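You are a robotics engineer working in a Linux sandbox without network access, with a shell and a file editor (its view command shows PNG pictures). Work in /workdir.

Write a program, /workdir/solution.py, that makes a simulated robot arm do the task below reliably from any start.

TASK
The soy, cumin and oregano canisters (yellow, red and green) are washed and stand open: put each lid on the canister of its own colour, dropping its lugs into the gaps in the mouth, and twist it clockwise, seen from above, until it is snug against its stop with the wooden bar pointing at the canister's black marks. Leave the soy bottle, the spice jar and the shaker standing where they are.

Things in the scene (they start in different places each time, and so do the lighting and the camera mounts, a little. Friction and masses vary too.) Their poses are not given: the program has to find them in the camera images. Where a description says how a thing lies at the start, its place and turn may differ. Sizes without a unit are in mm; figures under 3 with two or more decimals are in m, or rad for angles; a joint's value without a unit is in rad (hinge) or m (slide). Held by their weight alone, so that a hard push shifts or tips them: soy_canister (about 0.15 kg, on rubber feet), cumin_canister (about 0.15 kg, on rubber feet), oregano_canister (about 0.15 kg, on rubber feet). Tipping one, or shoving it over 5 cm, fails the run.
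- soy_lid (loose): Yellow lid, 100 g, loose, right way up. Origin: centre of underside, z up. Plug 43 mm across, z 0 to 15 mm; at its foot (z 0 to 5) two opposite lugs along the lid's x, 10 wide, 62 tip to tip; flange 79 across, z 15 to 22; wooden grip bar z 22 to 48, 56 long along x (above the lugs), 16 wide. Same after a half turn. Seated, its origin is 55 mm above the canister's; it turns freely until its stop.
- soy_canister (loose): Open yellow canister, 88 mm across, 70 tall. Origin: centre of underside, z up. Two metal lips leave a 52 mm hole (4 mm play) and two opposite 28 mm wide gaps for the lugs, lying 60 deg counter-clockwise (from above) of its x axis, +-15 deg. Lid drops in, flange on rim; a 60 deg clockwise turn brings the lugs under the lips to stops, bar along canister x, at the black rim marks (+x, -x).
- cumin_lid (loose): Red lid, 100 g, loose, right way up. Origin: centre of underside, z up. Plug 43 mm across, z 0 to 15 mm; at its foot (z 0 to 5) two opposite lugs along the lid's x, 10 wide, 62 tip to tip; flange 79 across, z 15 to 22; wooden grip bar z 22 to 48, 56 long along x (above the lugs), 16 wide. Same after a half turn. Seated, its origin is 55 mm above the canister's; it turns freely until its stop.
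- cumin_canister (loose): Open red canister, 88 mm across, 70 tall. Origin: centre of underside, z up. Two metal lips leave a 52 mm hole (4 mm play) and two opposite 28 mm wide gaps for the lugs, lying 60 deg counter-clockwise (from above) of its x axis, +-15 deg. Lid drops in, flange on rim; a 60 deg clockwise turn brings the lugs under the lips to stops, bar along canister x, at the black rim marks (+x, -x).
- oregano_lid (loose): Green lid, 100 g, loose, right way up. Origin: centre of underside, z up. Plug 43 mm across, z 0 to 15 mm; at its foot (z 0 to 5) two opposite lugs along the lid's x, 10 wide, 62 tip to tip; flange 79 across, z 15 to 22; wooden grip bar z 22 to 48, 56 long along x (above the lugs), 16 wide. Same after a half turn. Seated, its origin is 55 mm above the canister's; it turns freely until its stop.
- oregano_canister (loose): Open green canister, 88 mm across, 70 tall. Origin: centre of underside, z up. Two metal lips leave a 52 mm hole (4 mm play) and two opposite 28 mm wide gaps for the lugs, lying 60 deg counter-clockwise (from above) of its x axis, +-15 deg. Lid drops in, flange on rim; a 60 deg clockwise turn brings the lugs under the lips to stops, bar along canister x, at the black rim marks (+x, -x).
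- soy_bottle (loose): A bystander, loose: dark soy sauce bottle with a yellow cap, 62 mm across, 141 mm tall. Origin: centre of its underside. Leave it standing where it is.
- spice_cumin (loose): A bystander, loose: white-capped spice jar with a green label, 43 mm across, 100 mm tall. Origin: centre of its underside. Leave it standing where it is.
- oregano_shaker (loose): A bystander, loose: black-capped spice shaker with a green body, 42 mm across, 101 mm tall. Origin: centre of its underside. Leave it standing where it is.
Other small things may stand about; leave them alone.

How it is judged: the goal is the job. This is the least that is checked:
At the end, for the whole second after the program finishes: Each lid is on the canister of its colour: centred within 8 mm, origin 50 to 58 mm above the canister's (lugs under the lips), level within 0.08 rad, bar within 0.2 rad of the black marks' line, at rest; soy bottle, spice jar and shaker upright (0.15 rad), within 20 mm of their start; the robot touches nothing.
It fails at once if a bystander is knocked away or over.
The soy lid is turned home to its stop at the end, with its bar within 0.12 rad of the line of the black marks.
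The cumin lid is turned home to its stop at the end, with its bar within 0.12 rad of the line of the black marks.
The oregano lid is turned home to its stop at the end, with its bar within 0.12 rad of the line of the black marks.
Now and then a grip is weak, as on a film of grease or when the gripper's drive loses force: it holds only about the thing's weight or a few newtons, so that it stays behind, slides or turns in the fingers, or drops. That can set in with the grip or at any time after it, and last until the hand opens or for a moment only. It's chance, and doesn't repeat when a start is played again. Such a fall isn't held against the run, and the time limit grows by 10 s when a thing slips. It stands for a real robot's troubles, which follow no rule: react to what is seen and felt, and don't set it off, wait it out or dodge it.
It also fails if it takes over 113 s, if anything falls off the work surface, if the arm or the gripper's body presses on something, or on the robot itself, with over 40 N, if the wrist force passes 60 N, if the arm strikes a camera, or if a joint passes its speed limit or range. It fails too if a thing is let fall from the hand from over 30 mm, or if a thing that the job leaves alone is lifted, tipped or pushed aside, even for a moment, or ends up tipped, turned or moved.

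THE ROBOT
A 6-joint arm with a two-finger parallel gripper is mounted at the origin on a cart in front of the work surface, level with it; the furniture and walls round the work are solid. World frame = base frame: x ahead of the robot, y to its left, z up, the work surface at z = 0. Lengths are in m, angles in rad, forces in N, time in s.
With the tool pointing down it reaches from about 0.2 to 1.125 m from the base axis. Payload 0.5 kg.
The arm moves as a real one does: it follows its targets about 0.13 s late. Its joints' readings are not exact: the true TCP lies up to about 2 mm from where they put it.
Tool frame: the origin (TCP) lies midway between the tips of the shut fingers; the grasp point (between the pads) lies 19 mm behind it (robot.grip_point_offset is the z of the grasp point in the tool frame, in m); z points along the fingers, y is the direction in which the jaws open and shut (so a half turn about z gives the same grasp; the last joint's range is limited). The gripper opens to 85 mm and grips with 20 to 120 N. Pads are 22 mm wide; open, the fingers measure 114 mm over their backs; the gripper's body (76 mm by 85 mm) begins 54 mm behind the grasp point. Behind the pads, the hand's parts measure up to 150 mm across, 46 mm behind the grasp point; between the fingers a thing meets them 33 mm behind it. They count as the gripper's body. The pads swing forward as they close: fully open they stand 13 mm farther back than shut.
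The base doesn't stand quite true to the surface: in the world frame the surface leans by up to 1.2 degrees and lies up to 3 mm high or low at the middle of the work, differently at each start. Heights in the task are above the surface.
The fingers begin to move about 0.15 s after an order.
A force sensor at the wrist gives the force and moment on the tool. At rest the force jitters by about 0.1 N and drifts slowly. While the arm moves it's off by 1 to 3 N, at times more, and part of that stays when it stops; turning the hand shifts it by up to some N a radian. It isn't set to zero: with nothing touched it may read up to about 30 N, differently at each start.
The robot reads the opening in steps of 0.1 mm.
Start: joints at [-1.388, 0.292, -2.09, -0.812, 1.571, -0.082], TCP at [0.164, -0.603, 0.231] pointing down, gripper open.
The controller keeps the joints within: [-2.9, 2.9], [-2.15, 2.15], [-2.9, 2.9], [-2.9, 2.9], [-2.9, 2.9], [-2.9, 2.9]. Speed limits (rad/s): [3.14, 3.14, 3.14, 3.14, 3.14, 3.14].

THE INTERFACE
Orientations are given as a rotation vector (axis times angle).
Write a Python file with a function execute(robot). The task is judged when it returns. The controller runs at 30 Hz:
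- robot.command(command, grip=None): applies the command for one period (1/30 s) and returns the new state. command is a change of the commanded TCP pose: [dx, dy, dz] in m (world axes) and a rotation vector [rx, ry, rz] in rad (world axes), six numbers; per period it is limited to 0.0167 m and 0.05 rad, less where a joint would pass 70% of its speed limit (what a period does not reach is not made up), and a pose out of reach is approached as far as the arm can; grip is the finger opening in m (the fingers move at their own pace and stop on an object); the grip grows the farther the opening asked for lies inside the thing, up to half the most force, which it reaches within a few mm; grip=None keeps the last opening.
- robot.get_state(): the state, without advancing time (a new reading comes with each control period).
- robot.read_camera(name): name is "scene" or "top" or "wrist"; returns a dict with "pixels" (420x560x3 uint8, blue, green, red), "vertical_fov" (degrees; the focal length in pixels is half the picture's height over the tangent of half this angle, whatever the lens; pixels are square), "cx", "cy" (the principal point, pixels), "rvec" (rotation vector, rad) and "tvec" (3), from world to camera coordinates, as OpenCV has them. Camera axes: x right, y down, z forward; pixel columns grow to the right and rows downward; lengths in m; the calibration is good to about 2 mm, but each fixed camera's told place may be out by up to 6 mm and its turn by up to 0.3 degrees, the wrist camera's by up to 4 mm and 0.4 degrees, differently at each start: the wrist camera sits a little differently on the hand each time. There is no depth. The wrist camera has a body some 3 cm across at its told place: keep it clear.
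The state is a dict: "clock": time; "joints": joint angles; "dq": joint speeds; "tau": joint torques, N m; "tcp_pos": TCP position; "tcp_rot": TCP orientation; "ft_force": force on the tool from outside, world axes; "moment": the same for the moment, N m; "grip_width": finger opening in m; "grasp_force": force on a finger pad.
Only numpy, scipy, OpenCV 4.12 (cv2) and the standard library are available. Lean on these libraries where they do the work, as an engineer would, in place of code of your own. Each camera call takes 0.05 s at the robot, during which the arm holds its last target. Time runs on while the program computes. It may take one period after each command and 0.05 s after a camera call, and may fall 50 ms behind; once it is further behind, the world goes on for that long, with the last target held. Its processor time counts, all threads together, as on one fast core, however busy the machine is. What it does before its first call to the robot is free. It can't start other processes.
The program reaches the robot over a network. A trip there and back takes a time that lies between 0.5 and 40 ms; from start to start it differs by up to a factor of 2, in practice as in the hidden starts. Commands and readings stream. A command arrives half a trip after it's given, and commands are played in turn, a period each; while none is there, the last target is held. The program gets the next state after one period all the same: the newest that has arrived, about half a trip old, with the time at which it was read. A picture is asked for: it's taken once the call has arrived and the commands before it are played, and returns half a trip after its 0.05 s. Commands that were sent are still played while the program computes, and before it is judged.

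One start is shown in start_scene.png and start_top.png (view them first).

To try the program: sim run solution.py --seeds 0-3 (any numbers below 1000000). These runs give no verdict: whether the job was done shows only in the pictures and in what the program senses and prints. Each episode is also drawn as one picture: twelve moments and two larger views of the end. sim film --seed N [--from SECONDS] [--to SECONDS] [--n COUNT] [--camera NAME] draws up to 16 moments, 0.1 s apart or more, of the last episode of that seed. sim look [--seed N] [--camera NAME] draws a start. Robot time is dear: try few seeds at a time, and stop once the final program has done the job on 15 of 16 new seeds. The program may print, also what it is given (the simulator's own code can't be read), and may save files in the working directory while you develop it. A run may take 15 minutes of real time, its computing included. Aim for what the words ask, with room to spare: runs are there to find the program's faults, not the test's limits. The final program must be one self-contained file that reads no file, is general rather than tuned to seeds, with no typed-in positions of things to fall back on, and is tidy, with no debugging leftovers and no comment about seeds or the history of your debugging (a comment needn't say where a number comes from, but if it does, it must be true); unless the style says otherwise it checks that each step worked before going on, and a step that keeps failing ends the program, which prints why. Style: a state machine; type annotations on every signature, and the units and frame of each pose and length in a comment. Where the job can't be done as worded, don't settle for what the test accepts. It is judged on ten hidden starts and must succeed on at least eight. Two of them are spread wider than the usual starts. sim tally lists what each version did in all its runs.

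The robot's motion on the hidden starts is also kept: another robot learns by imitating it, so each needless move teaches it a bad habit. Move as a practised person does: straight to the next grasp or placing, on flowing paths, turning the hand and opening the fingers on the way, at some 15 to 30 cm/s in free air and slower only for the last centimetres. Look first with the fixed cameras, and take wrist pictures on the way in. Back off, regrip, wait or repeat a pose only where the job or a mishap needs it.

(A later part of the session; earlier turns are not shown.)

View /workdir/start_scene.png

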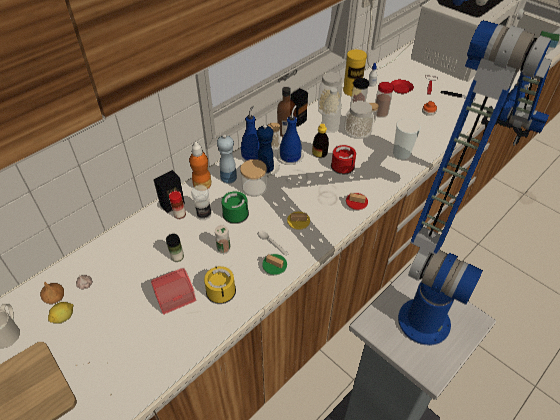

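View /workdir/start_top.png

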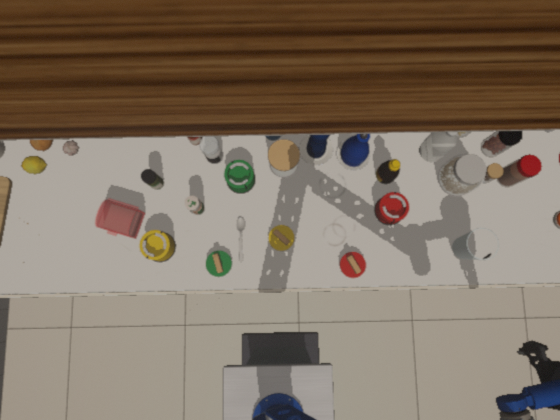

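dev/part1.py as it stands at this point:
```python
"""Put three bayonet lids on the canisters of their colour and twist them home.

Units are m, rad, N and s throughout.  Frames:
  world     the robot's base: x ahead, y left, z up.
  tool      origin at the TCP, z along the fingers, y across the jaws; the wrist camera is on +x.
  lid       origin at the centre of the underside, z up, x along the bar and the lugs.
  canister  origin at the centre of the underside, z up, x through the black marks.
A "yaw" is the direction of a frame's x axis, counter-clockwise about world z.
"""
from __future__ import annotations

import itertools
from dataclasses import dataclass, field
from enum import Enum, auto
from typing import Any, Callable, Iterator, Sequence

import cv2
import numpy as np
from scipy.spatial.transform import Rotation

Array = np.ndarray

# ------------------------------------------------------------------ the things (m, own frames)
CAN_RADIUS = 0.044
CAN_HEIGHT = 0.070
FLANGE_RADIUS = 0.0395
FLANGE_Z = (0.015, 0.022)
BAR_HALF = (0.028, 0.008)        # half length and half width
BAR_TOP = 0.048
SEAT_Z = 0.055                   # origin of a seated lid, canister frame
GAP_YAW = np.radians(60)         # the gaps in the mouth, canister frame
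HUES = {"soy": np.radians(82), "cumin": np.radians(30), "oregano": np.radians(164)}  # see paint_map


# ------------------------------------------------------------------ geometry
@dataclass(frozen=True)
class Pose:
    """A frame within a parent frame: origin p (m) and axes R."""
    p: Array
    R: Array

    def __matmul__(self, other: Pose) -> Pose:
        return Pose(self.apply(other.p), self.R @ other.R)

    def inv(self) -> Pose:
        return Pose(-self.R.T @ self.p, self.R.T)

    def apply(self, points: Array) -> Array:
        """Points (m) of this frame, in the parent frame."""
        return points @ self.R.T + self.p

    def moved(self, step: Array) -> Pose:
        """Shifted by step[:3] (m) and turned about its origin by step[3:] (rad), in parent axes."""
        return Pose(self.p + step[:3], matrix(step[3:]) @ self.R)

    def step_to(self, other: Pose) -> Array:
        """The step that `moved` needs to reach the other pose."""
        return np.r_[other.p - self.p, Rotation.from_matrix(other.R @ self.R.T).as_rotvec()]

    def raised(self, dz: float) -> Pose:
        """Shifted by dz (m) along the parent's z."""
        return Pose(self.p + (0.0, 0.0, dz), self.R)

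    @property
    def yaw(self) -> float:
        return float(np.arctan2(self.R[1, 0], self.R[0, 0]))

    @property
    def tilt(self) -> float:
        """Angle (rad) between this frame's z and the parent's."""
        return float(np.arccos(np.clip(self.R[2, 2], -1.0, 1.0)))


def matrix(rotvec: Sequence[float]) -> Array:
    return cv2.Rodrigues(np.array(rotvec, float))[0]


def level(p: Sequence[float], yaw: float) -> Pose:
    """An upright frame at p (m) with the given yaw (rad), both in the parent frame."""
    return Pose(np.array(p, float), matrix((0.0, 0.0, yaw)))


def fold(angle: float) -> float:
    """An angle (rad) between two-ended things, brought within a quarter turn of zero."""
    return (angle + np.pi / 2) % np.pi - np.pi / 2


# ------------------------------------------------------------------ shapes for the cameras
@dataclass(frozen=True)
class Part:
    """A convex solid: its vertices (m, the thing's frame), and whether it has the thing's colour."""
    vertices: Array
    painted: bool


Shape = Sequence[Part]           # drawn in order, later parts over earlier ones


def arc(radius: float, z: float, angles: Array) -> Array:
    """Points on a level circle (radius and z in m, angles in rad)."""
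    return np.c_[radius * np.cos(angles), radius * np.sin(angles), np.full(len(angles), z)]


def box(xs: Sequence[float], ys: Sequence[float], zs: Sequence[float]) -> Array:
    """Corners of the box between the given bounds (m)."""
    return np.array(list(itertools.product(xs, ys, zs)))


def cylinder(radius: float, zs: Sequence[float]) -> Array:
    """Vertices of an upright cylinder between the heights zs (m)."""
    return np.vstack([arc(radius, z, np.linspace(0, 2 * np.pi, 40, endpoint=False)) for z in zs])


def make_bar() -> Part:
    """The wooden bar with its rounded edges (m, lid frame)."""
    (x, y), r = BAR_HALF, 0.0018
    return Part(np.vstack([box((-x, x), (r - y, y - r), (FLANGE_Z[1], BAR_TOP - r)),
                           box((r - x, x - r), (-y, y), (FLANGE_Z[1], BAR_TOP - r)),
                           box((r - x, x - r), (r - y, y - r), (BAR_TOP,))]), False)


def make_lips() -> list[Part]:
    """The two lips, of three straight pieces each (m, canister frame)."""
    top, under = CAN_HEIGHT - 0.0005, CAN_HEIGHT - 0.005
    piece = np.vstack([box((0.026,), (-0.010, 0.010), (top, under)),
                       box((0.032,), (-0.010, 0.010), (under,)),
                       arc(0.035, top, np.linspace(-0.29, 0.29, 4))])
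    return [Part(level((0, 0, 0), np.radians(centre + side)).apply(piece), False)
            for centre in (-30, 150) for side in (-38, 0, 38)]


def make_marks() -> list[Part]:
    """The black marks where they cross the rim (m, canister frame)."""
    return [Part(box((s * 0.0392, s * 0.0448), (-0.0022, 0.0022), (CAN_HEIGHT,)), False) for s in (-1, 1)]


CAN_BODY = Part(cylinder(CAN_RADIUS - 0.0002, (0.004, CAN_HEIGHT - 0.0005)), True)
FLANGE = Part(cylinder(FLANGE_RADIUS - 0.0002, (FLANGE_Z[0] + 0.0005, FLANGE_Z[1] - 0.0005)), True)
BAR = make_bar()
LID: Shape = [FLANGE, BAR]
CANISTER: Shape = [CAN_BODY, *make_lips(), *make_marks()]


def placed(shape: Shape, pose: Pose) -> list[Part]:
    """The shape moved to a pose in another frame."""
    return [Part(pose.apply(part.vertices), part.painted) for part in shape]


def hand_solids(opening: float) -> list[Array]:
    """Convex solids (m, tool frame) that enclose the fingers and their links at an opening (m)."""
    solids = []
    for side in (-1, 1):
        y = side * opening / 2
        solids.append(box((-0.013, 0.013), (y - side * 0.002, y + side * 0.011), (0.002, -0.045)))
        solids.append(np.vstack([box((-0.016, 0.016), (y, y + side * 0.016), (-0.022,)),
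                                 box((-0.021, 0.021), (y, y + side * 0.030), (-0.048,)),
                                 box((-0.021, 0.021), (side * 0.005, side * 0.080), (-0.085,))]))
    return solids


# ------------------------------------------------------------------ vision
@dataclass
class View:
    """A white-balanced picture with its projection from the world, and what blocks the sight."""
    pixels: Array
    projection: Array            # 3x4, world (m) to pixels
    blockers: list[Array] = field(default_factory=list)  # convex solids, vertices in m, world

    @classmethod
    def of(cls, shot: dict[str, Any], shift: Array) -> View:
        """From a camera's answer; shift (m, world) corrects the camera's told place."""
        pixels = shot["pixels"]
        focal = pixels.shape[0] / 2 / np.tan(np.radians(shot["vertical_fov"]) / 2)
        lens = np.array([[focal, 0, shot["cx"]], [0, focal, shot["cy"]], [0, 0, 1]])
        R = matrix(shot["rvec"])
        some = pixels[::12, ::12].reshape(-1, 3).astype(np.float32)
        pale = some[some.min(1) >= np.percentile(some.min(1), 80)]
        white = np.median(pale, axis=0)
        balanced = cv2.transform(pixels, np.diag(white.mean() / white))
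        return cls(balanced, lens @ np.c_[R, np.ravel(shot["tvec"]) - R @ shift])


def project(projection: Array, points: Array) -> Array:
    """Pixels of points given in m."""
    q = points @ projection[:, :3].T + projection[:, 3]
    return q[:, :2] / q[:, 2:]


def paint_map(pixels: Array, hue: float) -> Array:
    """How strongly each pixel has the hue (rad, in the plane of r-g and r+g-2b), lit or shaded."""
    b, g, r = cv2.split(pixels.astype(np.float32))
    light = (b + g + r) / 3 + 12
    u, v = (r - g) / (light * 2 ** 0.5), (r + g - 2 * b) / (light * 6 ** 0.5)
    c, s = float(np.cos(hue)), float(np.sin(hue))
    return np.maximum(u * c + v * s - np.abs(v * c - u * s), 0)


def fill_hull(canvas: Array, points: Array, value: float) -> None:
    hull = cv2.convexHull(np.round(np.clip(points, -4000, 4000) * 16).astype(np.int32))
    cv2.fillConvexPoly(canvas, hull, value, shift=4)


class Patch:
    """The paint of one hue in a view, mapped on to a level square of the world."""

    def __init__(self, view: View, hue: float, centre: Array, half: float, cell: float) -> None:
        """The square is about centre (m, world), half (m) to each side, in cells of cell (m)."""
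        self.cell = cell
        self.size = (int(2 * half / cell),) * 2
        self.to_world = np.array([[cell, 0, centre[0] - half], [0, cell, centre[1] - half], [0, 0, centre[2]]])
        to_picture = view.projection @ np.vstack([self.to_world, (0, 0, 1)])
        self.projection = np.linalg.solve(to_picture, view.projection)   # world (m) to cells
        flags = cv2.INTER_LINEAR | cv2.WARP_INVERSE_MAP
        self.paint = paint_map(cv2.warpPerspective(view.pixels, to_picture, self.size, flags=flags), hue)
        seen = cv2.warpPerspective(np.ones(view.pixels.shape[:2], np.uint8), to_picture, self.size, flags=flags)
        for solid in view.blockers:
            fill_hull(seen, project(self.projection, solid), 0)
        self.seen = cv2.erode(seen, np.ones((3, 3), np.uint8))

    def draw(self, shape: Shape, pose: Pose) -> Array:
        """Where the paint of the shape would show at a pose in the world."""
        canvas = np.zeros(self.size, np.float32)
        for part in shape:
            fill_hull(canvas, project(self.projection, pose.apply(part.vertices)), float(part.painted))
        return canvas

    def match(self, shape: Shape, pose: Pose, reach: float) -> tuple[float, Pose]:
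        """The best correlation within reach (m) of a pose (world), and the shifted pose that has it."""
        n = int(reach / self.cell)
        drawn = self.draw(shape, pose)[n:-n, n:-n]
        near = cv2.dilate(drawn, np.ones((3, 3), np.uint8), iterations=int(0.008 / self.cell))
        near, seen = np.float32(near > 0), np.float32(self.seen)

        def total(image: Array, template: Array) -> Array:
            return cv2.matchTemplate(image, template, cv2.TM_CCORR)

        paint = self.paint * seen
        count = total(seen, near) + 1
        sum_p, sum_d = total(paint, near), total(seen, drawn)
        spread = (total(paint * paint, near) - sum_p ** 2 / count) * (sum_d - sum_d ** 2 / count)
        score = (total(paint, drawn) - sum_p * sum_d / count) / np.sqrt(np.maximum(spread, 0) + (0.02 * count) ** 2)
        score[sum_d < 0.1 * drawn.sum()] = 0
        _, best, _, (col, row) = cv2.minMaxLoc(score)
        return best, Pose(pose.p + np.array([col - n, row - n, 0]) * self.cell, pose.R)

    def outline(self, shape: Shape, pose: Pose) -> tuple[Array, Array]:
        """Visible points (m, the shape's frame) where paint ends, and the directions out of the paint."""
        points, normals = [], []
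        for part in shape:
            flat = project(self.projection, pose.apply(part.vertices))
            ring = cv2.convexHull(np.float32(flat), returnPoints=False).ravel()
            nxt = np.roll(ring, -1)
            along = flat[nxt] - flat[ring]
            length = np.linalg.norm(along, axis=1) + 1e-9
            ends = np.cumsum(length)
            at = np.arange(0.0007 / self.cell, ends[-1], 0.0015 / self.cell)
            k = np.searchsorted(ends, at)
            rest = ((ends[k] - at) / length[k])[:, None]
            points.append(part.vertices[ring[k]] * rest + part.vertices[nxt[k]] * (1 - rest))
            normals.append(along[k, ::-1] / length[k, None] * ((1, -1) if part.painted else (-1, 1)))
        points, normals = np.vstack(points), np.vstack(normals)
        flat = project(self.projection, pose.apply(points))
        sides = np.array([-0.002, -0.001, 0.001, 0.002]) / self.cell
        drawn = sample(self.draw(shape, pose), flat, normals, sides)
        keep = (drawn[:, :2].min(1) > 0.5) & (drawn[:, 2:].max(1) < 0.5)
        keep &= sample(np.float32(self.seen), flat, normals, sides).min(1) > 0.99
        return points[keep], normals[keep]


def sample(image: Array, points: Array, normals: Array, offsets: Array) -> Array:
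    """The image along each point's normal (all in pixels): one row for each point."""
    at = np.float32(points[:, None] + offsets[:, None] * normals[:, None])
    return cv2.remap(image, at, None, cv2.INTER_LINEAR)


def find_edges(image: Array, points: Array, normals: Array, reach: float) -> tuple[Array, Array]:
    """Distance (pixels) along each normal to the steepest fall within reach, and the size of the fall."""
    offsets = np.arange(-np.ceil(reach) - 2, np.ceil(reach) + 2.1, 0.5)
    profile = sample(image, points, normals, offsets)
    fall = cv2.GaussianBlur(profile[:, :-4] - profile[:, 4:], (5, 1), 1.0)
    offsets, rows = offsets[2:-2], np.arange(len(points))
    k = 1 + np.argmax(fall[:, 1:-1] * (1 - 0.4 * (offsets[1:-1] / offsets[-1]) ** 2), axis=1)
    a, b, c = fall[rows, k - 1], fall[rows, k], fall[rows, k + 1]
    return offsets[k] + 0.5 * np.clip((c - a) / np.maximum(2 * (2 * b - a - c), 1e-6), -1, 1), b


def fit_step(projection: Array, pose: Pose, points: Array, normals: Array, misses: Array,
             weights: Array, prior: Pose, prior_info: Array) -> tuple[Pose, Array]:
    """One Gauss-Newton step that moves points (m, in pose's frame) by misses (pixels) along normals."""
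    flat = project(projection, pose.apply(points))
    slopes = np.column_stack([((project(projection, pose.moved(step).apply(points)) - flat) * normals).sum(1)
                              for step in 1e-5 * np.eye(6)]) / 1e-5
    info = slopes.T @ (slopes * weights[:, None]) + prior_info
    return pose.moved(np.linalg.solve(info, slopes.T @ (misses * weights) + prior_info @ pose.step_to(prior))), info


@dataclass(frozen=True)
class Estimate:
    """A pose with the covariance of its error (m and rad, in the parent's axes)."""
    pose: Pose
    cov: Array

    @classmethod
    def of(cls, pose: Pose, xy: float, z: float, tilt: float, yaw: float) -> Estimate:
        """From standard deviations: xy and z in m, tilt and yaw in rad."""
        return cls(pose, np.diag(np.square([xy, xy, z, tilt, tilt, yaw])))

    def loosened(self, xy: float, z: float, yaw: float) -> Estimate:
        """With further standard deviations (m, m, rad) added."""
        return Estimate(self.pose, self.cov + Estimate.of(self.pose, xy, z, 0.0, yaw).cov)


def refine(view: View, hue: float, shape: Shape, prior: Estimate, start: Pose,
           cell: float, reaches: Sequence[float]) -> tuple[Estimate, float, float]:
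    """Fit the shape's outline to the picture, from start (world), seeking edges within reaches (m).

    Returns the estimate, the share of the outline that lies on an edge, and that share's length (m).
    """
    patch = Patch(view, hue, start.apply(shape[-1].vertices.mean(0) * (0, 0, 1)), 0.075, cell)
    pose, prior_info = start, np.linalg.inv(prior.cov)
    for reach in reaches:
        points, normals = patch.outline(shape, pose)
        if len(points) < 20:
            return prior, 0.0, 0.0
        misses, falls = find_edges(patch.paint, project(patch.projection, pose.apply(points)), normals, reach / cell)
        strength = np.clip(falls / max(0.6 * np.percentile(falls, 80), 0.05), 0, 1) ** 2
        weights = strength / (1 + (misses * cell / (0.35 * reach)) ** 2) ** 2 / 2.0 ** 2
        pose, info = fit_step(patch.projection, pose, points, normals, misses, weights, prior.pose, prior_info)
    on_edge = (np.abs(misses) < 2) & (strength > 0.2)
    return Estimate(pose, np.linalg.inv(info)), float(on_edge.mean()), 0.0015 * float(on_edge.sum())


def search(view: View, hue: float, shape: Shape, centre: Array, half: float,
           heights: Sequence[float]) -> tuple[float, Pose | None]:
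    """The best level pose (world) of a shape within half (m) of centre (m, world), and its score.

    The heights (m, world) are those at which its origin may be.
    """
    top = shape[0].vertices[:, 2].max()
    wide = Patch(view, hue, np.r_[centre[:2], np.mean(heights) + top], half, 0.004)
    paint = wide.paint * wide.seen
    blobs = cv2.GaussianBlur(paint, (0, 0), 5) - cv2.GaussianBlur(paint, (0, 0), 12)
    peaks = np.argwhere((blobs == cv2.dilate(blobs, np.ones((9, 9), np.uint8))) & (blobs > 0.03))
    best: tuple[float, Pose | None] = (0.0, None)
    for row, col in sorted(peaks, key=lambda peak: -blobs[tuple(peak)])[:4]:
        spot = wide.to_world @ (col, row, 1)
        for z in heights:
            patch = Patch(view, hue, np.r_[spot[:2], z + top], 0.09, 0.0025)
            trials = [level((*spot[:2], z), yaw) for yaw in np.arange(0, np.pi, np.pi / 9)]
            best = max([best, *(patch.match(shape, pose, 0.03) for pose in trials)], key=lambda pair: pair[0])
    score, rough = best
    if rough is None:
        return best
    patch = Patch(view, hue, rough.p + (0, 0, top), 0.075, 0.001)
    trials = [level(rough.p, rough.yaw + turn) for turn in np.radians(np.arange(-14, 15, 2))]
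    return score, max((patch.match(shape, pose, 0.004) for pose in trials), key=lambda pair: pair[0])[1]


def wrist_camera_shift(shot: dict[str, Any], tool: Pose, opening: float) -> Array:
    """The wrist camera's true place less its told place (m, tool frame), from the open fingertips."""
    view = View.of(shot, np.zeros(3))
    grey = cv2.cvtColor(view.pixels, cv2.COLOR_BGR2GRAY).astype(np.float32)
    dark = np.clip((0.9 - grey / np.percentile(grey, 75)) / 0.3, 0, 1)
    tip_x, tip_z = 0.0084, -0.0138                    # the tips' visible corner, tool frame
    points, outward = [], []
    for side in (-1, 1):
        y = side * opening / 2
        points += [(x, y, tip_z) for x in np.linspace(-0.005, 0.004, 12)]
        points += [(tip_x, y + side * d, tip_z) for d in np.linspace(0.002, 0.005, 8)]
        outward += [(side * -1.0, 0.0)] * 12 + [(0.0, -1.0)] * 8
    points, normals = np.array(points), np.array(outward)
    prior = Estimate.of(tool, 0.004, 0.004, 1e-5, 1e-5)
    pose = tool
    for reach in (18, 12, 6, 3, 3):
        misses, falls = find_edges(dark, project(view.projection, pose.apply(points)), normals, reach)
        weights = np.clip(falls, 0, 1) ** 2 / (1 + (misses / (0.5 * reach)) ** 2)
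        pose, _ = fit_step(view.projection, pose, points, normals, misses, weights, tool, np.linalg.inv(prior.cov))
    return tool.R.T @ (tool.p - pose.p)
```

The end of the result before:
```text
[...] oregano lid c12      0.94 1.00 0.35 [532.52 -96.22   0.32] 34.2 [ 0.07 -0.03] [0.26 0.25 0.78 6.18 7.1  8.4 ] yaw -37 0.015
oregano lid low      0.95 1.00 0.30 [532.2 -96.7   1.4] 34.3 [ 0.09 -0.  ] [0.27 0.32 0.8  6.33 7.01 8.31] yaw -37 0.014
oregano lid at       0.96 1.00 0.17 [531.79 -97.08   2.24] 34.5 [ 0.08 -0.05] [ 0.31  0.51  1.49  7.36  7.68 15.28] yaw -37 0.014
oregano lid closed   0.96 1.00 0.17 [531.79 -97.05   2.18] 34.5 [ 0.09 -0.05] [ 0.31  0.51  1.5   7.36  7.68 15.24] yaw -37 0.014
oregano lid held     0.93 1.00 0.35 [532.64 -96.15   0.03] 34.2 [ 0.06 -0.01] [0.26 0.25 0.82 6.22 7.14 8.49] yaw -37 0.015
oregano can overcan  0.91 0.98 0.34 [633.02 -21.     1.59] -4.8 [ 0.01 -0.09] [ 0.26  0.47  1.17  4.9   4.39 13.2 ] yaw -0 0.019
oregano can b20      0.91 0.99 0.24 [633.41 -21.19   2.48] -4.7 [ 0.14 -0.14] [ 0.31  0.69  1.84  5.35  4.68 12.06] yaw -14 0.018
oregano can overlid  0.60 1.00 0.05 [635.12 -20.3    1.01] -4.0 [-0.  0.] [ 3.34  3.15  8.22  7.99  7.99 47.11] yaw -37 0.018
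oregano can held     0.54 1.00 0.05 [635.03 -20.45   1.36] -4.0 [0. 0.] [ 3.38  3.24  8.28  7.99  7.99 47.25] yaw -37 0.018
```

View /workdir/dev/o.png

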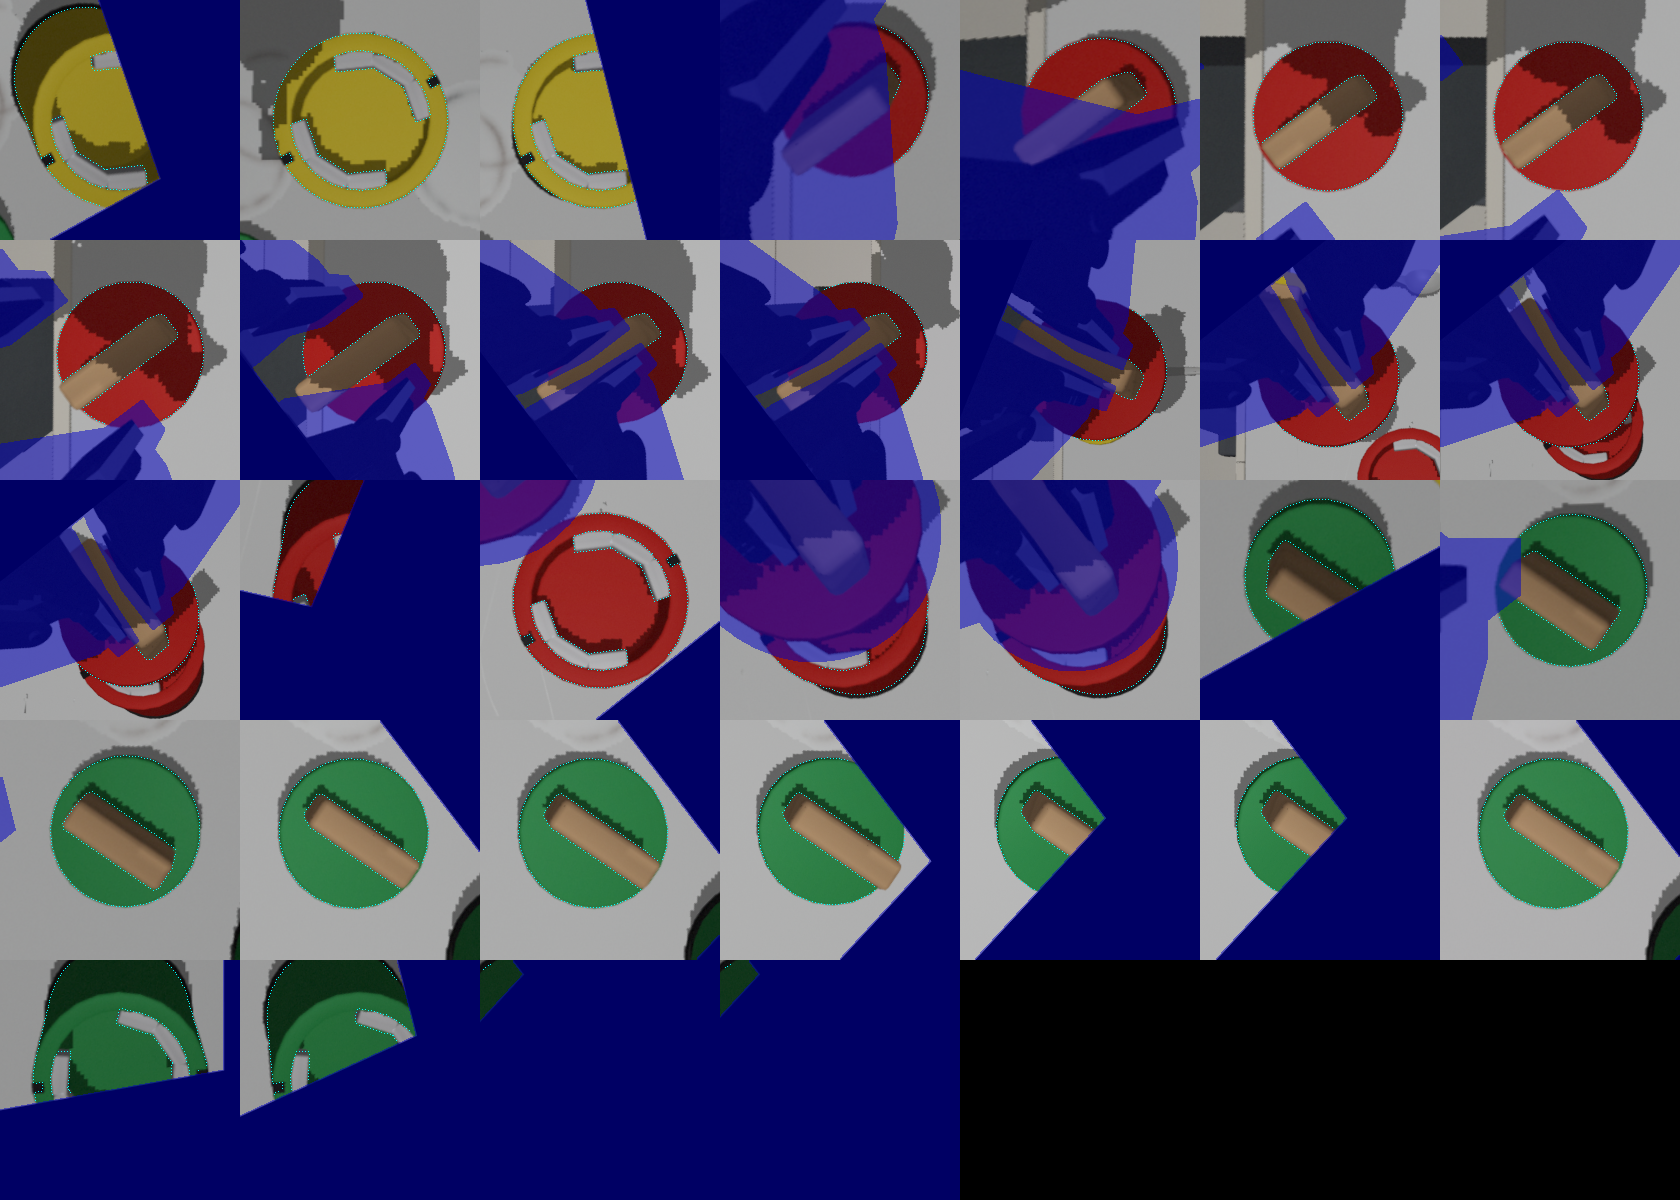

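```bash
cd /workdir/dev; python3 - <<'E'
s=open('part1.py').read()
def rep(a,b):
    global s
    assert s.count(a)==1,a
    s=s.replace(a,b)
rep('''        solids.append(box((-0.013, 0.013), (y - side * 0.002, y + side * 0.011), (0.002, -0.045)))
        solids.append(np.vstack([box((-0.016, 0.016), (y, y + side * 0.016), (-0.022,)),
                                 box((-0.021, 0.021), (y, y + side * 0.030), (-0.048,)),
                                 box((-0.021, 0.021), (side * 0.005, side * 0.080), (-0.085,))]))
''','''        back = 0.013 * (opening / 0.085) ** 2         # the pads swing back as they open
        solids.append(box((-0.011, 0.011), (y, y + side * 0.009), (-back, -back - 0.040)))
        solids.append(np.vstack([box((-0.009, 0.009), (y, y + side * 0.015), (-back - 0.012,)),
                                 box((-0.015, 0.015), (y, y + side * 0.020), (-back - 0.040,))]))
        solids.append(np.vstack([box((-0.018, 0.018), (y, y + side * 0.030), (-back - 0.044,)),
                                 box((-0.018, 0.018), (side * 0.005, side * 0.075), (-0.085,))]))
''')
rep('''  # convex solids, vertices in m, world
''','''  # convex solids (m, world) in front of the thing
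    backdrop: list[Array] = field(default_factory=list)  # convex solids of its colour behind it
''')
rep('''        self.seen = cv2.erode(seen, np.ones((3, 3), np.uint8))
''','''        self.seen = cv2.erode(seen, np.ones((3, 3), np.uint8))
        self.backdrop = np.zeros(self.size, np.float32)
        for solid in view.backdrop:
            fill_hull(self.backdrop, project(self.projection, solid), 1.0)
''')
rep("canvas = np.zeros(self.size, np.float32)","canvas = self.backdrop.copy()")
rep("from dataclasses import dataclass, field","from dataclasses import dataclass, field, replace")
rep("Callable, Iterator, Sequence","Callable, Sequence")
rep('''def placed(shape: Shape, pose: Pose) -> list[Part]:
    """The shape moved to a pose in another frame."""
    return [Part(pose.apply(part.vertices), part.painted) for part in shape]


''','')
rep('''CANISTER: Shape = [CAN_BODY, *make_lips(), *make_marks()]
''','''CANISTER: Shape = [CAN_BODY, *make_lips(), *make_marks()]
CLOSED_CANISTER: Shape = [       # as seen from its +x side, where the mark also runs down the wall
    CAN_BODY, Part(box((0.0440, 0.0448), (-0.0022, 0.0022), (0.045, CAN_HEIGHT)), False), make_marks()[1]]
''')
open('part1.py','w').write(s)
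E
cat > part2.py <<'E'


# ------------------------------------------------------------------ motion
PERIOD = 1 / 30
CRUISE_SPEED = 0.28              # m/s in free air
ACCELERATION = 0.7               # m/s^2, along and across the path
TURN_SPEED = 1.15                # rad/s of the hand
WRIST_RANGE = 2.6                # rad of the last joint that plans may use
SHOULDER_OFFSET = 0.052          # m from the base axis to the plane of the arm
DOWN = np.diag([1.0, -1.0, -1.0])  # axes of a tool that points down, at yaw 0


class Failure(Exception):
    """The job cannot go on; the message says why."""


def ease(u: Array) -> Array:
    """A smooth rise from 0 to 1 as u goes from 0 to 1."""
    u = np.clip(u, 0.0, 1.0)
    return u * u * (3 - 2 * u)


def wrist_angle(p: Array, yaw: float) -> float:
    """The last joint (rad) with the tool pointing down at p (m, world) at a yaw (rad, world)."""
    base = np.arctan2(p[1], p[0]) - np.arcsin(SHOULDER_OFFSET / np.hypot(p[0], p[1]))
    return float(base - yaw)


def arch(start: Pose, goal: Pose, turn: float, height: float, rise: float, end_speed: float) -> list[Pose]:
    """Tool poses (world), one a period: up, across at a height (m, world) and down, corners rounded.

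    The hand goes straight up for `rise` (m), turns by `turn` (rad) about world z while it crosses,
    and arrives going down at end_speed (m/s).
    """
    across = np.r_[goal.p[:2] - start.p[:2], 0.0]
    span = float(np.linalg.norm(across))
    lead = across * min(0.5, 0.09 / max(span, 1e-6))
    height = max(height, start.p[2], goal.p[2])
    over_start, over_goal = np.r_[start.p[:2], height], np.r_[goal.p[:2], height]
    risen = np.r_[start.p[:2], min(start.p[2] + rise, height)]
    sinking = np.r_[goal.p[:2], max(goal.p[2], height - 0.08)]
    t = np.linspace(0, 1, 40)[:, None]
    corners = [(1 - t) ** 2 * a + 2 * t * (1 - t) * b + t ** 2 * c for a, b, c in
               ((risen, over_start, over_start + lead), (over_goal - lead, over_goal, sinking))]
    knots = np.vstack([start.p, *corners, goal.p])
    along = np.r_[0, np.cumsum(np.linalg.norm(np.diff(knots, axis=0), axis=1) + 1e-7)]
    s, ds = np.linspace(0, along[-1], 300, retstep=True)
    points = np.column_stack([np.interp(s, along, axis) for axis in knots.T])
    turned = ease((s - along[1]) / max(along[-2] - along[1] - 0.015, 0.6 * (along[-2] - along[1])))

    bend = np.linalg.norm(np.gradient(np.gradient(points, ds, axis=0), ds, axis=0), axis=1)
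    bend = np.minimum(cv2.blur(bend[None], (15, 1))[0], 100.0)
    speed = np.minimum(CRUISE_SPEED, np.sqrt(ACCELERATION / (bend + 1e-6)))
    speed = np.minimum(speed, TURN_SPEED / (abs(turn) * np.gradient(turned, ds) + 1e-6))
    speed = np.minimum(speed, np.hypot(end_speed, np.sqrt(0.6 * ACCELERATION * (s[-1] - s))))
    speed[0] = 0.0
    speed = np.sqrt((speed ** 2 + 2 * ACCELERATION * np.abs(s[:, None] - s)).min(axis=1))
    times = np.r_[0, np.cumsum(2 * ds / (speed[1:] + speed[:-1]))]

    ticks = np.linspace(0, times[-1], int(np.ceil(times[-1] / PERIOD)) + 1)[1:]
    lean = Pose(goal.p, matrix((0, 0, turn)) @ start.R).step_to(goal)[3:]
    places = np.column_stack([np.interp(ticks, times, axis) for axis in points.T])
    return [Pose(p, matrix(lean * u) @ matrix((0, 0, turn * u)) @ start.R)
            for p, u in zip(places, np.interp(ticks, times, turned))]


def bent(path: list[Pose], goal: Pose) -> list[Pose]:
    """The path (tool poses, world), eased over to end at another goal."""
    step = path[-1].step_to(goal)
    shares = ease(np.arange(1, len(path) + 1) / min(len(path), 12))
    return [pose.moved(step * share) for pose, share in zip(path, shares)]


class Arm:
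    """Streams tool poses (world) to the robot and keeps its newest readings."""

    def __init__(self, robot: Any) -> None:
        self.robot = robot
        self.state = robot.get_state()
        self.wish = self.tool        # where the tool was last asked to be
        self.sent = self.tool        # the controller's target
        self.trim = np.zeros(3)      # m, world: added to targets to cancel the steady lateral error
        self.wishes = [self.wish.p] * 10
        self.loads = [self.raw_load] * 30

    @property
    def tool(self) -> Pose:
        """The tool's pose (world) by the joints' readings."""
        return Pose(np.array(self.state["tcp_pos"]), matrix(self.state["tcp_rot"]))

    @property
    def opening(self) -> float:
        """The fingers' opening (m)."""
        return float(self.state["grip_width"])

    @property
    def raw_load(self) -> Array:
        return np.r_[self.state["ft_force"], self.state["moment"]]

    def load(self, periods: int) -> Array:
        """Force (N) and moment (N m) on the tool, world axes, not zeroed, over the last periods."""
        return np.mean(self.loads[-periods:], axis=0)

    def step(self, wish: Pose, opening: float | None = None, free: bool = True) -> None:
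        """Ask for a tool pose (world) and an opening (m) for one period; free is false in contact."""
        self.wish = wish
        self.wishes = self.wishes[1:] + [wish.p]
        if free and np.ptp(self.wishes, axis=0)[:2].max() < 0.002:
            self.trim[:2] = np.clip(self.trim + 0.07 * (self.wishes[4] - self.tool.p), -0.003, 0.003)[:2]
        move = self.sent.step_to(Pose(wish.p + self.trim, wish.R))
        move /= max(1.0, np.linalg.norm(move[:3]) / 0.014, np.linalg.norm(move[3:]) / 0.046)
        self.sent = self.sent.moved(move)
        self.state = self.robot.command(move, opening)
        self.loads = self.loads[1:] + [self.raw_load]

    def wait_for(self, done: Callable[[], bool], timeout: float, opening: float | None = None,
                 free: bool = False) -> bool:
        """Hold the pose, asking for an opening (m), until done or the timeout (s)."""
        for _ in range(int(timeout / PERIOD)):
            self.step(self.wish, opening, free)
            if done():
                return True
        return False

    def glide(self, goal: Pose, speed: float, opening: float | None = None) -> None:
        """Go straight to a tool pose (world) at a mean speed (m/s)."""
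        start, step = self.wish, self.wish.step_to(goal)
        duration = max(np.linalg.norm(step[:3]) / speed, 1.5 * np.linalg.norm(step[3:]) / TURN_SPEED, 0.2)
        for share in ease(np.linspace(0, 1, int(duration / PERIOD) + 1)[1:]):
            self.step(start.moved(step * share), opening, free=False)


# ------------------------------------------------------------------ the job
GRIP_Z = 0.029                   # m, lid frame: the TCP in a grasp, fingertips above the flange
GRASP = Pose(np.array([0.0, 0.0, GRIP_Z]), DOWN)   # the tool in the lid's frame
OPEN = 0.042                     # m between the pads as they pass the bar
TRAVEL_Z = 0.160                 # m, world: the lowest point of hand and lid clears the soy bottle
ENTRY_Z = CAN_HEIGHT + 0.008     # m, canister frame: the lid's origin where the guarded descent begins
ENTRY_SPEED = 0.040              # m/s
TOUCH_SPEED = 0.014              # m/s
WORK_CENTRE = np.array([0.55, 0.0])  # m, world: the middle of the arm's reach ahead
MAX_MISHAPS = 5                  # for one lid


class State(Enum):
    SURVEY = auto()
    CHOOSE = auto()
    APPROACH = auto()
    GRASP = auto()
    CARRY = auto()
    INSERT = auto()
    TWIST = auto()
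    RELEASE = auto()
    REAIM = auto()
    FIND_LID = auto()
    WITHDRAW = auto()
    DONE = auto()


@dataclass
class Thing:
    """A lid or a canister."""
    shape: Shape
    hue: float
    surveyed: Pose                       # world, by a fixed camera
    seen: Estimate | None = None         # world, by the wrist camera
    survey_error: Array | None = None    # m, world: seen less surveyed, while it stood at its start
    moved: bool = False


@dataclass
class Pair:
    """A lid and its canister."""
    name: str
    lid: Thing
    canister: Thing
    mishaps: int = 0


class Job:
    """The state machine.  Each state's method does one step, checks it and returns the next state."""

    def __init__(self, robot: Any) -> None:
        self.robot = robot
        self.arm = Arm(robot)
        self.things: list[Thing] = []
        self.todo: list[Pair] = []
        self.pair: Pair
        self.camera_shift = np.zeros(3)   # m, tool frame: true less told place of the wrist camera
        self.camera_mount: Pose           # the wrist camera's told pose, tool frame
        self.held: Pose | None = None     # the lid in the hand, tool frame
        self.home_yaw = 0.0               # rad, world: the end of the marks' line the tool's x will face

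    def run(self) -> None:
        steps = {State.SURVEY: self.survey, State.CHOOSE: self.choose, State.APPROACH: self.approach,
                 State.GRASP: self.grasp, State.CARRY: self.carry, State.INSERT: self.insert,
                 State.TWIST: self.twist, State.RELEASE: self.release, State.REAIM: self.reaim,
                 State.FIND_LID: self.find_lid, State.WITHDRAW: self.withdraw}
        state = State.SURVEY
        while state is not State.DONE:
            state = steps[state]()

    def mishap(self, what: str, then: State) -> State:
        """Report a step that failed and go on to the remedy, unless this lid has had too many."""
        self.pair.mishaps += 1
        if self.pair.mishaps > MAX_MISHAPS:
            raise Failure(f"the {self.pair.name} lid keeps failing; last: {what}")
        print(f"{self.pair.name} lid: {what}")
        return then

    # ---- seeing
    def wrist_view(self) -> tuple[View, Pose]:
        """A wrist picture with the hand masked, and the tool's pose (world) when it was taken."""
        shot = self.robot.read_camera("wrist")
        tool = camera_pose(shot) @ self.camera_mount.inv()
        view = View.of(shot, tool.R @ self.camera_shift)
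        view.blockers = [tool.apply(solid) for solid in hand_solids(self.robot.get_state()["grip_width"])]
        return view, tool

    def expect(self, thing: Thing) -> Estimate:
        """Where a thing is believed to be (world).

        If only a fixed camera has seen it, that camera's error is taken from the things the wrist
        camera has seen since, as a shift and a slope (Gaussian process regression).
        """
        if thing.seen is not None:
            return thing.seen
        known = [other for other in self.things if other.survey_error is not None]
        places = np.array([other.surveyed.p[:2] for other in (thing, *known)]) - WORK_CENTRE
        kernel = 0.006 ** 2 + 0.012 ** 2 * places @ places.T + 0.002 ** 2 * np.eye(len(places))
        gains = np.linalg.solve(kernel[1:, 1:], kernel[1:, 0])
        shift = gains @ np.reshape([other.survey_error for other in known], (-1, 3))
        spread = float(np.sqrt(kernel[0, 0] - gains @ kernel[1:, 0]))
        return Estimate.of(Pose(thing.surveyed.p + shift, thing.surveyed.R), spread, spread, 0.008, 0.05)

    def observe(self, view: View, thing: Thing, least: float) -> bool:
        """Update a thing's pose from a wrist view that shows at least `least` (m) of its outline."""
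        prior = self.expect(thing).loosened(0.002, 0.001, 0.01)
        top = prior.pose.apply(np.array([0, 0, thing.shape[0].vertices[:, 2].max()]))
        pixel = project(view.projection, top[None])[0]
        if np.any(pixel < -30) or np.any(pixel > np.array(view.pixels.shape[1::-1]) + 30):
            return False
        score, start = Patch(view, thing.hue, top, 0.09, 0.0015).match(thing.shape, prior.pose, 0.02)
        if score < 0.6:
            return False
        fit, share, length = refine(view, thing.hue, thing.shape, prior, start, 0.0006, (0.005, 0.003, 0.002, 0.002))
        if share < 0.75 or length < least:
            return False
        thing.seen = fit
        if not thing.moved and length > 0.2:
            thing.survey_error = fit.pose.p - thing.surveyed.p
        return True

    def observe_held(self, view: View, tool: Pose) -> bool:
        """Update the lid's pose in the hand from a wrist view taken at a tool pose (world)."""
        view = replace(view, backdrop=[self.expect(self.pair.canister).pose.apply(CAN_BODY.vertices)])
        start = tool @ self.held
        for tilt in (0.004, 0.3):
            prior = Estimate.of(start, 0.003, 0.006, tilt, 0.03)
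            fit, share, length = refine(view, self.pair.lid.hue, LID, prior, start, 0.0006,
                                        (0.007, 0.004, 0.002, 0.002))
            if share > 0.8 and length > 0.05:
                self.held = tool.inv() @ fit.pose
                return True
        return False

    def observe_canister(self, view: View, tool: Pose, least: float) -> bool:
        """Like `observe` for the canister in hand's way, with the held lid masked."""
        flange = (tool @ self.held).apply(cylinder(FLANGE_RADIUS + 0.002, FLANGE_Z))
        return self.observe(replace(view, blockers=[*view.blockers, flange]), self.pair.canister, least)

    # ---- planning
    def plan_yaws(self, pair: Pair, yaw: float) -> tuple[float, float, float]:
        """From a tool yaw: the least total turning, and its grasp yaw and home yaw (rad, world, unwrapped)."""
        lid, canister = self.expect(pair.lid).pose, self.expect(pair.canister).pose
        halves = np.pi * np.arange(-1, 2)
        return min((abs(grasp - yaw) + 1.01 * abs(home + GAP_YAW - grasp), grasp, home)
                   for grasp in fold(lid.yaw) + halves for home in fold(canister.yaw) + halves
                   if abs(wrist_angle(lid.p, grasp)) < WRIST_RANGE
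                   and abs(wrist_angle(canister.p, home + GAP_YAW / 2)) < WRIST_RANGE - GAP_YAW / 2)

    def hand_yaw(self) -> float:
        """The yaw (rad, world) asked of the tool, unwrapped as the last joint has it."""
        rough = wrist_angle(self.arm.tool.p, 0.0) - self.arm.state["joints"][5]
        return rough + (self.arm.wish.yaw - rough + np.pi) % (2 * np.pi) - np.pi

    def grasp_pose(self, yaw: float) -> Pose:
        """The tool pose (world) that grasps the lid with the tool's yaw (rad, world) nearest the given one."""
        lid = self.expect(self.pair.lid).pose
        if lid.tilt < 0.06:
            lid = level(lid.p, lid.yaw)
        return lid @ level((0, 0, 0), 0.0 if np.cos(lid.yaw - yaw) > 0 else np.pi) @ GRASP

    def mouth(self) -> Pose:
        """The canister's frame (world), level, with x at the end of the marks' line the tool will face."""
        pose = self.expect(self.pair.canister).pose
        return level(pose.p, self.home_yaw + fold(pose.yaw - self.home_yaw))

    def tool_over_gaps(self, z: float) -> Pose:
        """The tool pose (world) that holds the lugs over the gaps, lid's origin at z (m, canister frame)."""
        return self.mouth() @ level((0, 0, z), GAP_YAW) @ self.held.inv()

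    def holding(self) -> bool:
        return self.arm.opening > 0.010

    def lid_is_in_mouth(self, lid: Pose) -> bool:
        """Whether a lid at this pose (world) has its lugs below the lips."""
        inside = self.mouth().inv() @ lid
        return bool(np.hypot(*inside.p[:2]) < 0.008 and inside.p[2] < SEAT_Z + 0.007 and inside.tilt < 0.08)

    # ---- states
    def survey(self) -> State:
        """Calibrate the wrist camera on the fingertips, and find every thing with the fixed cameras."""
        shot = self.robot.read_camera("wrist")
        self.camera_mount = self.arm.tool.inv() @ camera_pose(shot)
        self.camera_shift = wrist_camera_shift(shot, self.arm.tool, self.arm.opening)
        if np.linalg.norm(self.camera_shift) > 0.009:
            print("the fingertips were not found: using the wrist camera's told place")
            self.camera_shift = np.zeros(3)
        views: dict[str, View] = {}

        def find(name: str, kind: str, shape: Shape) -> Thing:
            for camera in ("top", "scene"):
                if camera not in views:
                    views[camera] = View.of(self.robot.read_camera(camera), np.zeros(3))
                score, pose = search(views[camera], HUES[name], shape, WORK_CENTRE, 0.6, [0.0])
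                if score > 0.6:
                    prior = Estimate.of(pose, 0.01, 1e-4, 1e-4, 0.03)
                    fit, _, _ = refine(views[camera], HUES[name], shape, prior, pose, 0.0015, (0.004, 0.004))
                    self.things.append(Thing(shape, HUES[name], fit.pose))
                    return self.things[-1]
            raise Failure(f"neither fixed camera shows the {name} {kind}")

        pairs = [Pair(name, find(name, "lid", LID), find(name, "canister", CANISTER)) for name in HUES]

        def travel(order: Sequence[Pair]) -> float:
            stops = [self.arm.tool.p] + [pair.canister.surveyed.p for pair in order]
            return sum(np.linalg.norm((pair.lid.surveyed.p - stop)[:2]) for pair, stop in zip(order, stops))

        self.todo = list(min(itertools.permutations(pairs), key=travel))
        return State.CHOOSE

    def choose(self) -> State:
        if not self.todo:
            return State.WITHDRAW
        self.pair = self.todo.pop(0)
        return State.APPROACH

    def approach(self) -> State:
        """Go to the lid with the fingers open, correcting the aim by a wrist picture on the way down."""
        arm, lid = self.arm, self.pair.lid
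        _, grasp_yaw, self.home_yaw = self.plan_yaws(self.pair, self.hand_yaw())
        goal = self.grasp_pose(grasp_yaw)
        near = np.linalg.norm((goal.p - arm.wish.p)[:2]) < 0.03
        height = max(arm.wish.p[2], goal.p[2] + 0.08) if near else TRAVEL_Z + 0.005
        path = arch(arm.wish, goal, grasp_yaw - self.hand_yaw(), height, 0.02, 0.01)
        look_heights, seen = [0.10, 0.06], False      # m above the grasp
        while path:
            arm.step(path.pop(0), OPEN)
            left = arm.wish.p - goal.p
            if not seen and np.hypot(*left[:2]) < 0.03 and left[2] < look_heights[0]:
                look_heights.pop(0)
                view, _ = self.wrist_view()
                seen = self.observe(view, lid, 0.15)
                if seen:
                    path = bent(path, self.grasp_pose(grasp_yaw))
                    self.observe(view, self.pair.canister, 0.2)
                elif not look_heights:
                    return self.mishap("not where it was expected", State.FIND_LID)
        return State.GRASP

    def grasp(self) -> State:
        """Shut the fingers on the bar and check the opening and the force."""
        arm, lid = self.arm, self.pair.lid
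        firm = arm.wait_for(lambda: arm.state["grasp_force"] > 30 and arm.opening < 0.018, 0.9, 0.0)
        lid.moved = True
        if not self.holding() or arm.opening > 0.020:
            return self.mishap("the fingers missed the bar", State.FIND_LID)
        if not firm:
            arm.wait_for(lambda: arm.opening > 0.024, 0.6, 0.026)
            return self.mishap("the grip is weak", State.GRASP)
        pose = self.expect(lid).pose
        offset = arm.tool.inv().apply(pose.p)
        self.held = Pose(offset * (1, 0, 1), DOWN)    # the pads centre and square the bar
        return State.TWIST if self.lid_is_in_mouth(pose) else State.CARRY

    def carry(self) -> State:
        """Bring the lid over the gaps, measuring it in the hand and the canister on the way in."""
        arm = self.arm
        goal = self.tool_over_gaps(ENTRY_Z)
        turn = self.mouth().yaw + GAP_YAW - self.hand_yaw()
        turn += 2 * np.pi * round((self.home_yaw - self.mouth().yaw) / (2 * np.pi))
        rise = max(0.07 + GRIP_Z - arm.wish.p[2], 0.02)
        path = arch(arm.wish, goal, turn, TRAVEL_Z + GRIP_Z, rise, ENTRY_SPEED)
        looks = [(0.065, 1.0), (0.012, 0.05)]         # m left to go, across and down
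        lid_seen = canister_seen = False
        while path:
            arm.step(path.pop(0))
            if not self.holding():
                return self.lost()
            left = arm.wish.p - goal.p
            if looks and np.hypot(*left[:2]) < looks[0][0] and 0.02 < left[2] < looks[0][1]:
                looks.pop(0)
                view, tool = self.wrist_view()
                lid_seen = self.observe_held(view, tool)
                canister_seen |= self.observe_canister(view, tool, 0.06)
                path = bent(path, self.tool_over_gaps(ENTRY_Z))
                goal = path[-1]
                if not looks and not (lid_seen and canister_seen):
                    return self.mishap("no clear sight of the lid and the canister", State.REAIM)
        return State.INSERT

    def lost(self) -> State:
        """Note where the lid left the fingers."""
        lid = self.arm.tool @ self.held
        self.pair.lid.seen = Estimate.of(level((*lid.p[:2], self.mouth().p[2]), lid.yaw), 0.05, 0.02, 0.1, 1.0)
        return self.mishap("slipped out of the fingers", State.FIND_LID)

    def insert(self) -> State:
        """Lower the lid until it bears, and check that it does so with the flange on the rim."""
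        arm = self.arm
        seat_z = self.tool_over_gaps(SEAT_Z).p[2]
        unloaded = arm.load(8)[2]
        while arm.load(2)[2] - unloaded < 4.0 and arm.wish.p[2] > seat_z - 0.008:
            speed = np.interp(arm.wish.p[2] - seat_z, (0.001, 0.006), (TOUCH_SPEED, ENTRY_SPEED))
            arm.step(arm.wish.raised(-speed * PERIOD), free=arm.tool.p[2] > seat_z + 0.012)
        arm.step(arm.wish.raised(arm.tool.p[2] - arm.wish.p[2] - 0.0010), free=False)
        if not self.holding():
            return self.lost()
        if not self.lid_is_in_mouth(arm.tool @ self.held):
            return self.mishap("stopped short of its seat", State.REAIM)
        return State.TWIST

    def twist(self) -> State:
        """Turn the lid clockwise about its own axis until the stop is felt."""
        arm = self.arm
        lid = arm.wish @ self.held
        to_go = fold(lid.yaw - self.mouth().yaw - GAP_YAW / 2) + GAP_YAW / 2
        turned = speed = 0.0
        while turned < to_go + 0.15:
            speed = min(speed + 4.0 * PERIOD, 1.0, np.sqrt(0.22 ** 2 + 5.0 * max(to_go - 0.08 - turned, 0)))
            turned += speed * PERIOD
            arm.step(lid.moved(np.array([0, 0, 0, 0, 0, -turned])) @ self.held.inv(), free=False)
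        arm.wait_for(lambda: False, 0.3)
        return State.RELEASE

    def release(self) -> State:
        """Open the fingers and check in a wrist picture that the lid is seated with its bar on the marks."""
        arm, pair = self.arm, self.pair
        if not arm.wait_for(lambda: arm.opening > OPEN - 0.008, 1.0, OPEN):
            raise Failure("the fingers do not open")
        view, tool = self.wrist_view()
        lid, self.held = tool @ self.held, None
        canister = level((*lid.p[:2], self.mouth().p[2]), lid.yaw)
        lid_solids = [lid.apply(cylinder(FLANGE_RADIUS - 0.003, FLANGE_Z)), lid.apply(BAR.vertices)]
        body, body_share, _ = refine(replace(view, blockers=view.blockers + lid_solids), pair.lid.hue, CLOSED_CANISTER,
                                     Estimate.of(canister, 0.004, 0.002, 0.008, 0.3), canister, 0.0006,
                                     (0.006, 0.004, 0.003, 0.002))
        bar, bar_share, _ = refine(replace(view, backdrop=[lid.apply(FLANGE.vertices)]), pair.lid.hue, [BAR],
                                   Estimate.of(lid, 0.004, 0.008, 0.008, 0.2), lid, 0.0006,
                                   (0.006, 0.004, 0.003, 0.002))
        inside = body.pose.inv() @ bar.pose
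        print(f"{pair.name} lid: bar {fold(inside.yaw):+.3f} rad from the marks", inside.p * 1000, body_share, bar_share)
        return State.CHOOSE

    def reaim(self) -> State:
        raise Failure("reaim")

    def find_lid(self) -> State:
        raise Failure("find")

    def withdraw(self) -> State:
        """Lift the open fingers clear of the last lid."""
        self.arm.glide(self.arm.wish.raised(0.07), 0.12, OPEN)
        return State.DONE


def camera_pose(shot: dict[str, Any]) -> Pose:
    """A camera's told pose (world) from its answer."""
    return Pose(np.ravel(shot["tvec"]).astype(float), matrix(shot["rvec"])).inv()


def execute(robot: Any) -> None:
    cv2.setNumThreads(1)
    try:
        Job(robot).run()
        print("all three lids are home")
    except Failure as why:
        print(f"stopped: {why}")
E
cat > tail.py <<'E'


# ---- development harness
import pickle, time, os
_execute=execute
class Spy:
    def __init__(s,r): s.r=r;s.log=[];s.pics=[];s.tag='';s.job=None;s.hook=None
    def get_state(s): return s.r.get_state()
    def command(s,c,g=None):
        if s.hook: c,g=s.hook(s,c,g)
        st=s.r.command(c,g); s.log.append(dict(st,tag=s.tag,wish=s.job.arm.wish.p,wyaw=s.job.arm.wish.yaw,trim=s.job.arm.trim.copy(),g=g)); return st
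    def read_camera(s,n):
        c=s.r.read_camera(n); s.pics.append(dict(c,name=n,tag=s.tag,state=s.r.get_state())); return c
def execute(robot):
    np.set_printoptions(precision=2,suppress=True,linewidth=200)
    spy=Spy(robot); spy.hook=globals().get('HOOK')
    def wrap(n):
        f=getattr(Job,n)
        def g(self):
            spy.tag=n; spy.job=self; t=robot.get_state()['clock']; r=f(self)
            if VERB or n in('survey','withdraw'): print(f'  [{t:.2f}] {n} -> {r.name}', self.camera_shift*1000 if n=='survey' else '', f'seat err {(self.mouth().inv()@self.arm.tool@self.held).p*1000-[0,0,55]}' if n=='insert' and self.held else '')
            return r
        setattr(Job,n,g)
    for st in State:
        if hasattr(Job,st.name.lower()): wrap(st.name.lower())
    global refine
    rf=refine; fits=[]
    def refine(view,hue,shape,prior,start,cell,reaches):
        r=rf(view,hue,shape,prior,start,cell,reaches)
        fits.append(dict(pic=len(spy.pics)-1,proj=view.projection,blockers=view.blockers,backdrop=view.backdrop,hue=hue,n=len(shape),p=r[0].pose.p,R=r[0].pose.R,share=r[1],length=r[2],d=prior.pose.step_to(r[0].pose),sd=np.sqrt(np.diag(r[0].cov)),tag=spy.tag))
        return r
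    try: _execute(spy)
    finally:
        k=spy.pics[1]['tvec'] if len(spy.pics)>1 else [0]
        f='/workdir/dev/runs/%d.pkl'%(time.time()*100%1e9)
        pickle.dump((spy.log,spy.pics,fits),open(f,'wb')); print('saved',f)
VERB=True
E
mkdir -p runs; cat > mk.sh <<'E'
cd /workdir/dev; cat part1.py part2.py > ../solution.py; cat ../solution.py tail.py > trial.py
E
sh mk.sh; cd ..; sim run dev/trial.py --seeds 0-0
```

```text
seed 0: ran (18.72 s, 0.47 s of it while the program computed)
  peaks (forces smoothed over 0.04 s; joint_speed as a share of its limit): {'wrist_N': 9.51, 'joint_speed': 0.44}
  printed:
      [0.00] survey -> CHOOSE [ 1.91 -1.88  0.51] 
      [0.58] choose -> APPROACH  
      [0.58] approach -> GRASP  
      [4.10] grasp -> CARRY  
      [4.47] carry -> INSERT  
      [7.61] insert -> TWIST  seat err [0.05 0.08 0.75]
      [8.51] twist -> RELEASE  
    cumin lid: bar -0.011 rad from the marks [-0.82 -0.47 58.41] 1.0 1.0
      [11.04] release -> CHOOSE  
      [11.40] choose -> APPROACH  
      [11.40] approach -> GRASP  
      [13.68] grasp -> CARRY  
      [14.05] carry -> INSERT  
    soy lid: stopped short of its seat
      [16.96] insert -> REAIM  seat err [ 2.65  1.61 13.64]
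    stopped: reaim
    saved /workdir/dev/runs/922016415.pkl
seed 0 drawn, picture: /workdir/pics/film_12_0.png
1 run
```

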